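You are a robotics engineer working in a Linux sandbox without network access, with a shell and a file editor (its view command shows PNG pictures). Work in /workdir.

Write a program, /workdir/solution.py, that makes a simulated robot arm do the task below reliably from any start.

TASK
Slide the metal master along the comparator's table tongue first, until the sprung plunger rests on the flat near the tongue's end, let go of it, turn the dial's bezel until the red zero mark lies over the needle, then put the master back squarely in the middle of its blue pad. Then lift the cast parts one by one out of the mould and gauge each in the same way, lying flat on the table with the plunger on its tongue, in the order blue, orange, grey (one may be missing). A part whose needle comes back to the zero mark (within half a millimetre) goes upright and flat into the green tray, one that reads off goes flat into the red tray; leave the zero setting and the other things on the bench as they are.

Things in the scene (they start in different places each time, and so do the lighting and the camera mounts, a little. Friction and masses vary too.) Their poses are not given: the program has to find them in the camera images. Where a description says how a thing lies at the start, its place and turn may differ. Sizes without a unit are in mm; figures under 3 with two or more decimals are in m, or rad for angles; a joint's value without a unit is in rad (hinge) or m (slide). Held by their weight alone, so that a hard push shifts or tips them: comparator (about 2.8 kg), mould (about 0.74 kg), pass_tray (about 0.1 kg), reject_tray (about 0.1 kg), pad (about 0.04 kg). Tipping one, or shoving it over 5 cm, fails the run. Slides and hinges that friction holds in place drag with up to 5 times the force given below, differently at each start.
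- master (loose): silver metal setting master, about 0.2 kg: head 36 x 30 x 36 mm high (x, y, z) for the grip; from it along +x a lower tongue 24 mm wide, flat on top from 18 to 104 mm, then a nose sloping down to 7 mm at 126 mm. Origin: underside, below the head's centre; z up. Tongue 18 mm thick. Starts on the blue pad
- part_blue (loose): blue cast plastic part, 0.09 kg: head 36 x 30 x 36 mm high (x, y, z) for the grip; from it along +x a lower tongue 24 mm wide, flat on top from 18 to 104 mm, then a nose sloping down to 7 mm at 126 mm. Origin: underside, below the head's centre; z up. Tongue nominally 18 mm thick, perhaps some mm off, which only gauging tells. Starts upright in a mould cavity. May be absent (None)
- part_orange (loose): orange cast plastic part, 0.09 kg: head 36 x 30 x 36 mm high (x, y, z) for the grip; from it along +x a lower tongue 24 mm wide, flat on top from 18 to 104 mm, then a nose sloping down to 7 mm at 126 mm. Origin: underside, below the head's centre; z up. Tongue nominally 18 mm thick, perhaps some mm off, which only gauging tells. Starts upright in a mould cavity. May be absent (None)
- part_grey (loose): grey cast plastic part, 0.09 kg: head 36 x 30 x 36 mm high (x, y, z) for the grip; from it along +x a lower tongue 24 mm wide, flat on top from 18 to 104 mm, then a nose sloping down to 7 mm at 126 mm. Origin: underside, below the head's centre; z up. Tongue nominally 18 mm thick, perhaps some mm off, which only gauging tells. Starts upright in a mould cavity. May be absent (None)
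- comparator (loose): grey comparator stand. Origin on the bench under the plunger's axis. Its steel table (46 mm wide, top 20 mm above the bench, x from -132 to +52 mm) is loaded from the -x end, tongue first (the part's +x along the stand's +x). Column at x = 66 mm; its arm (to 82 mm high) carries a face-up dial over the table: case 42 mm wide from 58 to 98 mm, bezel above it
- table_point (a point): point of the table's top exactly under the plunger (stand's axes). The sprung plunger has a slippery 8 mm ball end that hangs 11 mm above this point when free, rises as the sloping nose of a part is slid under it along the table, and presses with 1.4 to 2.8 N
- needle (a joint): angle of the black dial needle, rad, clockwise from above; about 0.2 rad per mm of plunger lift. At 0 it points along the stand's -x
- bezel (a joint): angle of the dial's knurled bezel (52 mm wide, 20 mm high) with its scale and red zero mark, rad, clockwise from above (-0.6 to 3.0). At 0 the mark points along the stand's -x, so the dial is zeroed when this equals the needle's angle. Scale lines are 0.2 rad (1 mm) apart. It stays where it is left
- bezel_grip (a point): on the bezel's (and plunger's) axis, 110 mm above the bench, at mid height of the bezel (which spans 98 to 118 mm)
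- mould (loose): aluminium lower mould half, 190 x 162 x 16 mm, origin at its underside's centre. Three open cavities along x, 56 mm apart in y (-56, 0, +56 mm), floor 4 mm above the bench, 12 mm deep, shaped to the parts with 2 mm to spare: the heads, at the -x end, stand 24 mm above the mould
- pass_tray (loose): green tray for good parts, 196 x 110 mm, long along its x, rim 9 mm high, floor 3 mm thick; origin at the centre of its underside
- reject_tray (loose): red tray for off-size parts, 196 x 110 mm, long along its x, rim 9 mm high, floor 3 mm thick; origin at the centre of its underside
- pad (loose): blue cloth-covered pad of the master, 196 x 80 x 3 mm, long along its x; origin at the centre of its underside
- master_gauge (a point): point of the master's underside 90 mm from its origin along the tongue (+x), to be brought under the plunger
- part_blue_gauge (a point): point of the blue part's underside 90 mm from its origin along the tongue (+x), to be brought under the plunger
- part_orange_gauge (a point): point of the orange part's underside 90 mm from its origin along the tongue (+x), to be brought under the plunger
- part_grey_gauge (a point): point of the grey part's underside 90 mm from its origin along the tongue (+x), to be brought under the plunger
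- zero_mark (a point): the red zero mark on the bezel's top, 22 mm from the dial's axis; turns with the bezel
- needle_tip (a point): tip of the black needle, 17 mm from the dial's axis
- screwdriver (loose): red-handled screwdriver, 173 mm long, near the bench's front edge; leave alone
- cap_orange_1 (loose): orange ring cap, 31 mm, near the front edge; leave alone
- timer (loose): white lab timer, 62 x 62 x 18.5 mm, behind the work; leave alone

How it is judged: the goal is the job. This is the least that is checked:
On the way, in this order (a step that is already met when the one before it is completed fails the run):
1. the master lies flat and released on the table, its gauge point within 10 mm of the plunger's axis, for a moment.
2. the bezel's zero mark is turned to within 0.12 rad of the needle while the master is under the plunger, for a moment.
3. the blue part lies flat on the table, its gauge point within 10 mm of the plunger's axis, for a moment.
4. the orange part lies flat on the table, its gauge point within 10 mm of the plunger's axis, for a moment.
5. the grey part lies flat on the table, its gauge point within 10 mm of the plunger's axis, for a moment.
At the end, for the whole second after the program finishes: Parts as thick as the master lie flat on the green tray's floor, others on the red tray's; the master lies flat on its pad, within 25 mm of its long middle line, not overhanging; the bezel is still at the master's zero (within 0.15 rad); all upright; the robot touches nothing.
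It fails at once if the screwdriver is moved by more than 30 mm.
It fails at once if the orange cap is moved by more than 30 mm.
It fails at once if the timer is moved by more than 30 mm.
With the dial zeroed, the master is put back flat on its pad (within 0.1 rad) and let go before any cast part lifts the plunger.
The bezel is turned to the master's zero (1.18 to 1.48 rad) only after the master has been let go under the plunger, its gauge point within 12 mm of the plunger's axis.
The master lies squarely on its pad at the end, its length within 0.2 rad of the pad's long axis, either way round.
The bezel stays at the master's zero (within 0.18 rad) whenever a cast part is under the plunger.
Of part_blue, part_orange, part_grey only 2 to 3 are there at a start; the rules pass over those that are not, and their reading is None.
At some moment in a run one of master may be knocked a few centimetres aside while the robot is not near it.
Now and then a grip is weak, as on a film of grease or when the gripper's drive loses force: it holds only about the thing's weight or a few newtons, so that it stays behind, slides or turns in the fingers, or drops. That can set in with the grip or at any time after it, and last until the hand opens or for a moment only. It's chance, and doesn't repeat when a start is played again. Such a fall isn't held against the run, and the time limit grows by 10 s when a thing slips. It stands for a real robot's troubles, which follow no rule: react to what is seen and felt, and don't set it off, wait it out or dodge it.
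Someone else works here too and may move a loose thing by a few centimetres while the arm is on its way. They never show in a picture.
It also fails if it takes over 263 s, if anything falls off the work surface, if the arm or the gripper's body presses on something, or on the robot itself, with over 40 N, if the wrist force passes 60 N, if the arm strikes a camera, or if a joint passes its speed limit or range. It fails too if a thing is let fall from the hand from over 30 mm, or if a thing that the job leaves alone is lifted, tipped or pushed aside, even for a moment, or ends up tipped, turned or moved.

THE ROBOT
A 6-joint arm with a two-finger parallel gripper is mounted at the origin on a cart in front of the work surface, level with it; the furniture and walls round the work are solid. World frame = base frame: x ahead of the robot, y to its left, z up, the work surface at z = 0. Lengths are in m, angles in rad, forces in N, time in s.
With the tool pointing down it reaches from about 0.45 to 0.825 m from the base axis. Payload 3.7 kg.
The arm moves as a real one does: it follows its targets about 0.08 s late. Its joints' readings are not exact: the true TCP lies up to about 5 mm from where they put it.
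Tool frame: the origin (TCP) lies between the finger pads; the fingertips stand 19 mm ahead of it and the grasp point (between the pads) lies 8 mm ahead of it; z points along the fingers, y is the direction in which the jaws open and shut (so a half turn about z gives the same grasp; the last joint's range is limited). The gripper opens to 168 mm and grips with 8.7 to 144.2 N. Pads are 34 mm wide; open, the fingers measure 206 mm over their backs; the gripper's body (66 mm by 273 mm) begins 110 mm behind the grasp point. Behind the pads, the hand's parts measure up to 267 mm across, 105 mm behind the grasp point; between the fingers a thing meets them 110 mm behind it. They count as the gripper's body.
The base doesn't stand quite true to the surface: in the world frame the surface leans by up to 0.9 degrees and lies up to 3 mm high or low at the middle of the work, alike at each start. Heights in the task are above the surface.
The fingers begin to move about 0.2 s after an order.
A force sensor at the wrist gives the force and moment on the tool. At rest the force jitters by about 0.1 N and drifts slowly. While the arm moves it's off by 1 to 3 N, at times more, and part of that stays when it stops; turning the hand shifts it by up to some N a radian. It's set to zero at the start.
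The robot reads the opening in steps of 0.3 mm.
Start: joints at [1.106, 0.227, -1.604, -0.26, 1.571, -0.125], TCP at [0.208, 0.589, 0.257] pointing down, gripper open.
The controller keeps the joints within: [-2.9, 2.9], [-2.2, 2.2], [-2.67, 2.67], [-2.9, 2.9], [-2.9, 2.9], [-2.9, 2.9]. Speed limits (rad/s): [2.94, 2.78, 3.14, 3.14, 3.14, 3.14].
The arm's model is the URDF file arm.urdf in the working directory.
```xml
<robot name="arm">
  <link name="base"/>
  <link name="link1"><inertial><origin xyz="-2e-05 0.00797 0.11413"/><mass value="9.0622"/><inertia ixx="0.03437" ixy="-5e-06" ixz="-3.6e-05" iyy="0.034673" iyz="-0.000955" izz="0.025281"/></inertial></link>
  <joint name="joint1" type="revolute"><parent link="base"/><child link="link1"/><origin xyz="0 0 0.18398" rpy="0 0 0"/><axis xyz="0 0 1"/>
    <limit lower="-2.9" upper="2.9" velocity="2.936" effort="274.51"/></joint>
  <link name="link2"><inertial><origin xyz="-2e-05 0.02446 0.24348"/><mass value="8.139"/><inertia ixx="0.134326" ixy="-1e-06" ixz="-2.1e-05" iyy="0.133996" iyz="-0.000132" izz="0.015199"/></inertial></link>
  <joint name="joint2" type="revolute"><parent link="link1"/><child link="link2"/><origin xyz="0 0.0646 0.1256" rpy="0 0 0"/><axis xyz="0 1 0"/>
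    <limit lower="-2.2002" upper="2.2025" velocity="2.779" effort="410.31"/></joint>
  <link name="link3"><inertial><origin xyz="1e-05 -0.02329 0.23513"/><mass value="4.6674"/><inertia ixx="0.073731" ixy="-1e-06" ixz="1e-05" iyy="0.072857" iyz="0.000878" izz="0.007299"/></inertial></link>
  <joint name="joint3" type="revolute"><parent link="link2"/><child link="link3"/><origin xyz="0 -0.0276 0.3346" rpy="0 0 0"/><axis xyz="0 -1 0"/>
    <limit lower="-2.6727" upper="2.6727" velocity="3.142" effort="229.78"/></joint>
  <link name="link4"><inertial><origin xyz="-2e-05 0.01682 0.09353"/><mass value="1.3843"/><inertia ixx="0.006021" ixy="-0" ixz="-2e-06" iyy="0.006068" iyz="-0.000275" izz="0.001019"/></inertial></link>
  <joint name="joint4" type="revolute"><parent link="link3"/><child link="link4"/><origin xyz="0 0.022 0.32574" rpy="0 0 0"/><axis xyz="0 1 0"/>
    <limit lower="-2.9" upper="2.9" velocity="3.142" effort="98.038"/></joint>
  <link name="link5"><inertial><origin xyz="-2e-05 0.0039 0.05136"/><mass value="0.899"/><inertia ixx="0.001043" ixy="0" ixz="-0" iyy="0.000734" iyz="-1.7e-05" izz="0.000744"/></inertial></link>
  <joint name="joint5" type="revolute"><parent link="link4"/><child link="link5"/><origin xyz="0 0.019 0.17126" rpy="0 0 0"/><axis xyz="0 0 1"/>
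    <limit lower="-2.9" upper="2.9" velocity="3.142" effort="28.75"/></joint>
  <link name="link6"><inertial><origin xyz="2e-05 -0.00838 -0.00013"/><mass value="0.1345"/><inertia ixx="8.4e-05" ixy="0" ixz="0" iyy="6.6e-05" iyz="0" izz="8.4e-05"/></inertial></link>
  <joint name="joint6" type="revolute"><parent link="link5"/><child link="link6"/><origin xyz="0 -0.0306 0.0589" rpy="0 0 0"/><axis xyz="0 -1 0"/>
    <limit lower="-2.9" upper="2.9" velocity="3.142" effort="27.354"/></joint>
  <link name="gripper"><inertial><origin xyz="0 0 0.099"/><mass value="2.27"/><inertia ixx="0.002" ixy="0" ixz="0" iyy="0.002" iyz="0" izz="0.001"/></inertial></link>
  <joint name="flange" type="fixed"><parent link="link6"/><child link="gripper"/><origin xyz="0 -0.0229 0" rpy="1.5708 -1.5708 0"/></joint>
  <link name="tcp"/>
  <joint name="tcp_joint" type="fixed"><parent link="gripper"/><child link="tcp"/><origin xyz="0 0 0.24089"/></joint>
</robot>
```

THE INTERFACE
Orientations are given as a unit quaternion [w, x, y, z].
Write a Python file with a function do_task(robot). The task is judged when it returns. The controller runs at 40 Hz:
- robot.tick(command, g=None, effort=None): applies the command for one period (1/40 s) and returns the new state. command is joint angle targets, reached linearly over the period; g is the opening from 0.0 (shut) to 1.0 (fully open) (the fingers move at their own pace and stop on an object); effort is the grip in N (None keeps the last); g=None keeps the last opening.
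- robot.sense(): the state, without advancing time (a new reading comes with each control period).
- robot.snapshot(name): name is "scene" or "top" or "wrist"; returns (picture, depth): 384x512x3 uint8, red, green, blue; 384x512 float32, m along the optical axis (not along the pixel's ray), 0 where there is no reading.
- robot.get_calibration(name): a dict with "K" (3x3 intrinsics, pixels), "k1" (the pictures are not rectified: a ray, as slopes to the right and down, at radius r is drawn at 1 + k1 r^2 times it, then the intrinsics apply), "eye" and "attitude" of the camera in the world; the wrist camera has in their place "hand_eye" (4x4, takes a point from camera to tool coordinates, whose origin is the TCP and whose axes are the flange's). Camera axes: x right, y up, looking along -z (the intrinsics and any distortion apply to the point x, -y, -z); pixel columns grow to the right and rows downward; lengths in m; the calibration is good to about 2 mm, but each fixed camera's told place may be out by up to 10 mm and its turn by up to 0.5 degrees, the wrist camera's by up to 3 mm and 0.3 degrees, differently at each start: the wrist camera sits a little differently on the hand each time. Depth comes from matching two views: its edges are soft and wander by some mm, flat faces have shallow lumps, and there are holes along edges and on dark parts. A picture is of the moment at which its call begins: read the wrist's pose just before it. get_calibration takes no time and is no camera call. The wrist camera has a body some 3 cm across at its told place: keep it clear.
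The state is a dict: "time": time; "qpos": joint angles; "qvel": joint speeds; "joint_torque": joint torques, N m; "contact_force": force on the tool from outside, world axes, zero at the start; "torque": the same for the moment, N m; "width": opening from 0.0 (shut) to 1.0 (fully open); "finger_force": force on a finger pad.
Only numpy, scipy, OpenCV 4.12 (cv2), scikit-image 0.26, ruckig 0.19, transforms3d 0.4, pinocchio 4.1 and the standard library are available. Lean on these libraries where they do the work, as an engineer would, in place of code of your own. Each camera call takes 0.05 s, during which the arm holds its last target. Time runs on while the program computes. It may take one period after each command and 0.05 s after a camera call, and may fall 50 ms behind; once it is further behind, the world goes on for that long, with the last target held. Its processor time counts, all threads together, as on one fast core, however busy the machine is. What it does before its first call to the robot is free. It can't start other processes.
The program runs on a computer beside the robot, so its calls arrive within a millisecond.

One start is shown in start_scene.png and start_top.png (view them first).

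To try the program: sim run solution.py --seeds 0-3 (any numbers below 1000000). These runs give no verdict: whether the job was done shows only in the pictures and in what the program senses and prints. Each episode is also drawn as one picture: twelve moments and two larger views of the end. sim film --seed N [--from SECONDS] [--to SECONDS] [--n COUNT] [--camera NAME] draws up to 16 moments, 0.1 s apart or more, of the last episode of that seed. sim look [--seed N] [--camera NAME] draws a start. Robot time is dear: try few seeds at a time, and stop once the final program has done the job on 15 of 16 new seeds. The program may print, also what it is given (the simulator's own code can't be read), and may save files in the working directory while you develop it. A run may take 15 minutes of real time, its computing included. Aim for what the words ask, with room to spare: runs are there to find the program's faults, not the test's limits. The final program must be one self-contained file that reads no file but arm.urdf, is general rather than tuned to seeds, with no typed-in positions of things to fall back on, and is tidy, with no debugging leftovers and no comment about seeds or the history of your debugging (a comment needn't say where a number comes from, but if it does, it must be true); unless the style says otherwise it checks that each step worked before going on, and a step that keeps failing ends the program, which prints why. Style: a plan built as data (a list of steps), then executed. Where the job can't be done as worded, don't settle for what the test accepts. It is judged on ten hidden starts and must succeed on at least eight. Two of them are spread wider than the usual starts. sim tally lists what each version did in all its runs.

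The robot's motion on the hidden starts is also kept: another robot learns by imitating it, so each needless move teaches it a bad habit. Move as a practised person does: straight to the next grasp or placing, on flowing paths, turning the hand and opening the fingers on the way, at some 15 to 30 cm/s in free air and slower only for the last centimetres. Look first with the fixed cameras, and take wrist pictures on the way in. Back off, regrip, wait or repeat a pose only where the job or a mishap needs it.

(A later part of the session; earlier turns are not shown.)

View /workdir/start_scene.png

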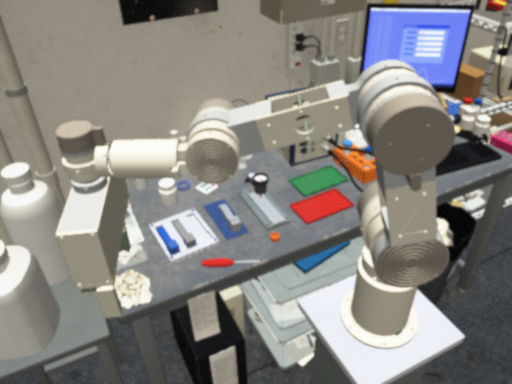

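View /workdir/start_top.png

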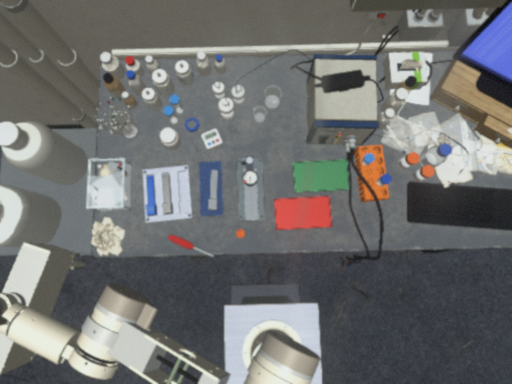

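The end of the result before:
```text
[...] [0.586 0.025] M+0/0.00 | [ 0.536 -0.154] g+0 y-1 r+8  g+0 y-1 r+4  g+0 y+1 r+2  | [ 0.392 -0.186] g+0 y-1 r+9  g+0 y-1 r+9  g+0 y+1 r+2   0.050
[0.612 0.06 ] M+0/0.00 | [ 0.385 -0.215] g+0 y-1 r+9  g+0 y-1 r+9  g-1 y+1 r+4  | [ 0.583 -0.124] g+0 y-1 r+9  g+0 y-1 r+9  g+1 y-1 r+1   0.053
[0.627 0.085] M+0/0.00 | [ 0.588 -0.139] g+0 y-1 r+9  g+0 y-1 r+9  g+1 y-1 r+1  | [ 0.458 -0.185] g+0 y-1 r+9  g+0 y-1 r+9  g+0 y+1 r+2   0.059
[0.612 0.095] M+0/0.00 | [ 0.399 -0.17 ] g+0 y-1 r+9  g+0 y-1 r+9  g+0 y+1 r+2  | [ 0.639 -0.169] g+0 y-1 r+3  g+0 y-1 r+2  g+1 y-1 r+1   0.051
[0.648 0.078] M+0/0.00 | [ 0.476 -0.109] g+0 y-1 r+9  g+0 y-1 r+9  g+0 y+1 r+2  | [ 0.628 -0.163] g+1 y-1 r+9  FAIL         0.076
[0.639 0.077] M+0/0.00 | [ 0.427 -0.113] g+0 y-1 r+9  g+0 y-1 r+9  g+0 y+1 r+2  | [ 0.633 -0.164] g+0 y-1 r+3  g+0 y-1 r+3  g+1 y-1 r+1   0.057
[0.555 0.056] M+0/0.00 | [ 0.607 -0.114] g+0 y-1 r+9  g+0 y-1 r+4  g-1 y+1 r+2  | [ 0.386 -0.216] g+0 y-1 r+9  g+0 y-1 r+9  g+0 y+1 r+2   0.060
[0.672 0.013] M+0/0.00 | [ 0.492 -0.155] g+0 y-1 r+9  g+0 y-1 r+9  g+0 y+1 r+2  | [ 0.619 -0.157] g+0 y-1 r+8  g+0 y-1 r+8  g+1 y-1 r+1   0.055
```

```bash
cd /workdir; PYTHONPATH=dev python - <<'E'
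from ed import Ed
with Ed() as rep:
    rep('''        guess = self.poses["pad"] @ frame(-MIDDLE_X, 0, FLOOR)
        self.poses["master"] = locate_part(overhead, guess, 40 * MM, np.pi)[0]
''','''        self.survey_master(overhead)
''')
    rep('''    def register(self''','''    def survey_master(self, view):
        """Find the master on or beside its pad, either way round."""
        def from_mould(pose):
            return any(close_to(pose, self.poses[name], 25 * MM, 0.5) for name in CAST_PARTS if name in self.poses)

        faces = [Face(rectangle(-18, 116, 13), 27 * MM, 15 * MM)]
        guess = view.on_bench(self.poses["pad"]) @ frame(-MIDDLE_X, 0, FLOOR)
        pose = fit_edges(view, faces, match_faces(view, faces, guess, 70 * MM, 1.0, MIDDLE))[0]
        ends = [pose, pose @ frame(98 * MM, yaw=np.pi)]
        self.poses["master"] = max(ends, key=lambda end: np.nanmedian(view.sample(end, HEAD_CORE)[0]))

    def register(self''')
    rep('''        def from_mould(pose):
            return any(close_to(pose, self.poses[name], 25 * MM, 0.5) for name in CAST_PARTS if name in self.poses)

''','')
    rep('''        guess = view.on_bench(scene.poses[name]) @ frame(z=FLOOR)
        scene.poses[name] = fit_edges(view, ROUGH_PART, match_faces(view, ROUGH_PART, guess, 70 * MM, 1, MIDDLE))[0]
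''','''        scene.survey_master(view)
''')
    rep('''        lanes = (31 * MM, -31 * MM) if list(self.homes.values()).count(home) < 3 else (0,)
        return [frame(yaw=yaw) @ frame(-68 * MM, lane, FLOOR) for yaw in (0, np.pi) for lane in lanes]
''','''        return [frame(yaw=yaw) @ frame(-68 * MM, lane * MM, FLOOR) for lane in (32, -32, 0, 8, -8) for yaw in (0, np.pi)]
''')
    rep('''        """The grip, and the pose among `places` to take a part to, with room and the least fuss.

        The arm must also be able to hold the part at the poses `via`.
''','''        """The grip, and the pose among `places` to take a part to, with room and the least fuss.

        The first four places are preferred. The arm must also reach the poses `via` with the part.
''')
    rep('''            grip, place = option
''','''            grip, (rank, place) = option
''')
    rep('''            return turning + 4 * abs(grip.turn) + 5 * grip.lean + regrip + 10 * norm(end[:2] - start[:2])
''','''            way = 10 * norm(end[:2] - start[:2])
            return rank >= 4, turning + way + regrip + 4 * abs(grip.turn) + 5 * grip.lean
''')
    rep('for grip, place in sorted(product(grips, places), key=fuss):','for grip, (_, place) in sorted(product(grips, enumerate(places)), key=fuss):')
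E
OMP_NUM_THREADS=1 python dev/pl.py;  python dev/sv.py >/dev/null
cat > dev/t.py <<'E'
import sys;sys.path.insert(0,'.');sys.path.insert(0,'dev')
from sv import *
def load(k):
    d=pickle.load(open('data/r_%s.pkl'%k,'rb'));d['pics']=sum((pickle.load(open('data/r_%s_p%d.pkl'%(k,i//30),'rb')) for i in range(0,d['npics'],30)),[]);return d
for k in ('3343_973','3291_880','3189_790'):
    d=load(k);P=d['poses'];L=Lens(d['cal']['wrist'])
    for n,h in (('blue','green tray'),('orange','red tray'),('grey','green tray'),('master','pad')):
        T=inv(P[h])@P[n];print(k,n,T[:3,3]*1e3,yaw_of(T))
    n,s,p,poses=[x for x in d['pics'] if x[0]=='wrist'][-9]
    v=View(*p,L,hand_pose(s['qpos'])@FLIP@d['hand_eye']);Q=apply(inv(poses['green tray']),v.cloud()).reshape(-1,3)*1e3
    for sg in (1,-1):
      print(np.array([np.median(Q[(abs(Q[:,0])<20)&(abs(sg*Q[:,1]-y)<.5)&(Q[:,2]<12),2]) for y in range(47,59)]))
E
python -W ignore dev/t.py
```

View /workdir/o.png

```text
[ 0.644 -0.034] M-1/0.00 | [ 0.543 -0.209] g+0 y-1 r+9  g+1 y-1 r+7  g+1 y-1 r+2  | [ 0.415 -0.232] g+0 y-1 r+9  g+0 y-1 r+9  g-1 y+1 r+5   0.200
[0.556 0.054] M+0/0.00 | [ 0.603 -0.143] g+0 y-1 r+9  g+0 y-1 r+9  g+1 y-1 r+2  | [ 0.443 -0.184] g+0 y-1 r+9  g+0 y-1 r+9  g+0 y+1 r+2   0.224
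[0.6   0.101] M+0/0.00 | [ 0.393 -0.222] g+0 y-1 r+9  g+0 y-1 r+9  g-1 y+1 r+5  | [ 0.591 -0.129] g+0 y-1 r+9  g+0 y-1 r+9  g+1 y-1 r+2   0.208
[ 0.582 -0.025] M+0/0.00 | [ 0.528 -0.218] g+0 y-1 r+9  g+1 y-1 r+5  g+1 y-1 r+2  | [ 0.397 -0.219] g+0 y-1 r+9  g+0 y-1 r+9  g-1 y+1 r+5   0.215
[0.62  0.075] M+0/0.00 | [ 0.575 -0.12 ] g+0 y-1 r+4  g+0 y-1 r+9  g+1 y-1 r+2  | [ 0.42  -0.152] g+0 y-1 r+9  g+0 y-1 r+9  g+0 y+1 r+2   0.225
[ 0.626 -0.009] M+0/0.00 | [ 0.402 -0.197] g+0 y-1 r+9  g+0 y-1 r+9  g+0 y+1 r+2  | [ 0.526 -0.197] g+0 y-1 r+3  g+0 y-1 r+9  g+1 y-1 r+2   0.241
[0.59  0.053] M+0/0.00 | [ 0.589 -0.17 ] g+0 y-1 r+9  g+0 y-1 r+7  g+1 y-1 r+2  | [ 0.428 -0.217] g+0 y-1 r+9  g+0 y-1 r+9  g+0 y+1 r+2   0.210
[0.668 0.081] M+0/0.00 | [ 0.435 -0.165] g+0 y-1 r+9  g+0 y-1 r+9  g+0 y+1 r+2  | [ 0.592 -0.094] g+0 y-1 r+5  g+0 y-1 r+9  g-1 y+1 r+4   0.204
[0.567 0.052] M+0/0.00 | [ 0.43 -0.2 ] g+0 y-1 r+9  g+0 y-1 r+9  g+1 y-1 r+2  | [ 0.612 -0.126] g+0 y-1 r+9  g+0 y-1 r+9  g+1 y-1 r+2   0.228
[0.573 0.05 ] M+0/0.00 | [ 0.406 -0.118] g+0 y-1 r+9  g+0 y+1 r+9  g+1 y-1 r+2  | [ 0.535 -0.128] g+0 y-1 r+9  g+0 y-1 r+9  g+0 y+1 r+2   0.149
[0.673 0.042] M+0/0.00 | [ 0.53  -0.169] g+0 y-1 r+7  g+0 y-1 r+9  g+0 y+1 r+2  | [ 0.403 -0.176] g+0 y-1 r+9  g+0 y+1 r+9  g+1 y-1 r+2   0.157
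[0.635 0.024] M+0/0.00 | [ 0.601 -0.156] g+0 y-1 r+9  g+0 y-1 r+9  g-1 y+1 r+3  | [ 0.432 -0.154] g+0 y-1 r+9  g+0 y-1 r+9  g+0 y+1 r+2   0.184
[0.65  0.083] M+0/0.00 | [ 0.49  -0.086] g+0 y-1 r+9  g+0 y-1 r+9  g+0 y+1 r+2  | [ 0.612 -0.095] g+0 y-1 r+9  g+0 y-1 r+9  g+1 y-1 r+2   0.213
[ 0.624 -0.002] M+0/0.00 | [ 0.418 -0.17 ] g+0 y-1 r+2  g+0 y-1 r+9  g+0 y+1 r+2  | [ 0.588 -0.181] g+0 y-1 r+6  g+1 y-1 r+9  g+1 y-1 r+2   0.258
[0.633 0.075] M+0/0.00 | [ 0.438 -0.193] g+0 y-1 r+9  g+0 y-1 r+4  g-1 y+1 r+3  | [ 0.582 -0.181] g+0 y-1 r+9  g+1 y-1 r+9  g+1 y-1 r+2   0.225
[0.539 0.007] M+0/0.00 | [ 0.492 -0.182] g+0 y-1 r+9  g+0 y-1 r+9  g+1 y-1 r+2  | [ 0.613 -0.192] g+1 y-1 r+9  g+1 y-1 r+2  g+1 y-1 r+1   0.246
[ 0.62  -0.027] M+0/0.00 | [ 0.381 -0.227] g+0 y-1 r+9  g+0 y-1 r+9  g+0 y+1 r+2  | [ 0.589 -0.21 ] g+1 y-1 r+9  g+1 y-1 r+3  g+1 y-1 r+2   0.192
[ 0.626 -0.029] M+0/0.00 | [ 0.4   -0.215] g+0 y-1 r+9  g+0 y-1 r+9  g-1 y+1 r+5  | [ 0.523 -0.199] g+0 y-1 r+9  g+1 y-1 r+8  g+1 y-1 r+2   0.249
[0.57  0.063] M+0/0.00 | [ 0.393 -0.234] g+0 y-1 r+9  g+0 y-1 r+9  g-1 y+1 r+5  | [ 0.593 -0.141] g+0 y-1 r+9  g+0 y-1 r+9  g+1 y-1 r+2   0.201
[0.579 0.125] M+0/0.00 | [ 0.482 -0.11 ] g+0 y-1 r+9  g+0 y-1 r+3  g+0 y+1 r+2  | [ 0.641 -0.112] g+0 y-1 r+9  g+0 y-1 r+6  g+1 y-1 r+2   0.219
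[ 0.633 -0.011] M+0/0.00 | [ 0.405 -0.231] g+0 y-1 r+9  g+0 y-1 r+9  g-1 y+1 r+5  | [ 0.54  -0.202] g+0 y-1 r+9  g+1 y-1 r+4  g+1 y-1 r+2   0.216
[ 0.554 -0.012] M-1/0.00 | [ 0.514 -0.195] g+0 y-1 r+9  g+0 y-1 r+9  g+0 y+1 r+2  | [ 0.388 -0.19 ] g+0 y-1 r+9  g+0 y-1 r+9  g+0 y+1 r+2   0.189
[0.632 0.067] M+0/0.00 | [ 0.443 -0.109] g+0 y-1 r+9  g+0 y-1 r+9  g+0 y+1 r+2  | [ 0.621 -0.142] g+0 y-1 r+9  g+0 y-1 r+7  g-1 y+1 r+3   0.223
[0.596 0.066] M+0/0.00 | [ 0.488 -0.175] g+0 y-1 r+9  g+0 y-1 r+9  g+0 y+1 r+2  | [ 0.625 -0.143] g+0 y-1 r+9  g+0 y-1 r+9  g+1 y-1 r+2   0.238
[0.586 0.025] M+0/0.00 | [ 0.536 -0.154] g+0 y-1 r+7  g+0 y-1 r+4  g+0 y+1 r+2  | [ 0.392 -0.186] g+0 y-1 r+9  g+0 y-1 r+9  g+0 y+1 r+2   0.177
[0.612 0.06 ] M+0/0.00 | [ 0.385 -0.215] g+0 y-1 r+9  g+0 y-1 r+9  g-1 y+1 r+5  | [ 0.583 -0.124] g+0 y-1 r+9  g+0 y-1 r+9  g+1 y-1 r+2   0.229
[0.627 0.085] M+0/0.00 | [ 0.588 -0.139] g+0 y-1 r+9  g+0 y-1 r+9  g+1 y-1 r+2  | [ 0.458 -0.185] g+0 y-1 r+9  g+0 y-1 r+9  g+0 y+1 r+2   0.228
[0.612 0.095] M+0/0.00 | [ 0.399 -0.17 ] g+0 y-1 r+9  g+0 y-1 r+9  g+0 y+1 r+2  | [ 0.639 -0.169] g+0 y-1 r+3  g+0 y-1 r+2  g+1 y-1 r+2   0.224
[0.648 0.078] M+0/0.00 | [ 0.476 -0.109] g+0 y-1 r+9  g+0 y-1 r+9  g+0 y+1 r+2  | [ 0.628 -0.163] g+1 y-1 r+9  g+1 y-1 r+2  FAIL         0.166
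[0.639 0.077] M+0/0.00 | [ 0.427 -0.113] g+0 y-1 r+9  g+0 y-1 r+9  g+0 y+1 r+2  | [ 0.633 -0.164] g+0 y-1 r+3  g+0 y-1 r+3  g+1 y-1 r+2   0.246
[0.555 0.056] M+0/0.00 | [ 0.607 -0.114] g+0 y-1 r+9  g+0 y-1 r+4  g-1 y+1 r+2  | [ 0.386 -0.216] g+0 y-1 r+9  g+0 y-1 r+9  g+0 y+1 r+2   0.207
[0.672 0.013] M+0/0.00 | [ 0.492 -0.155] g+0 y-1 r+9  g+0 y-1 r+9  g+0 y+1 r+2  | [ 0.619 -0.157] g+0 y-1 r+8  g+0 y-1 r+8  g+1 y-1 r+2   0.212
3343_973 blue [-67.739 -30.675   2.978] 0.0021861606402421904
3343_973 orange [-67.979  31.133   2.992] 0.00287317281357865
3343_973 grey [-69.013  30.283   2.9  ] -0.002757136992813228
3343_973 master [-54.005   0.056   2.809] -0.0006546860108990713
[ 1.407  1.048  0.588  1.479  2.78     nan  2.835  0.467 -1.711 -2.263 -1.679 -1.782]
[  nan 7.877 6.263 4.529 2.627 1.954 1.903 4.677 7.282 7.105 4.865 4.694]
3291_880 blue [-67.617  30.761   3.136] 0.004412535120234401
3291_880 orange [-68.361 -30.623   3.022] -0.0012154361237677017
3291_880 grey [-67.99  -30.994   3.132] 0.0003716119807856378
3291_880 master [-53.485   0.08    1.057] -0.003147516414663428
[nan nan nan nan nan nan nan nan nan nan nan nan]
[nan nan nan nan nan nan nan nan nan nan nan nan]
3189_790 blue [-68.444 -31.047   2.883] 0.000287267365312014
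3189_790 orange [-67.856  31.033   2.95 ] -0.004543509094414229
3189_790 grey [-67.57   30.277   2.873] -0.0038013875023365853
3189_790 master [-53.49    0.17    2.906] 0.0015376426935966876
[3.094 3.302 3.849 5.558 7.977 8.957 7.621 1.525 0.243 0.354 0.206 0.088]
[nan nan nan nan nan nan nan nan nan nan nan nan]
```

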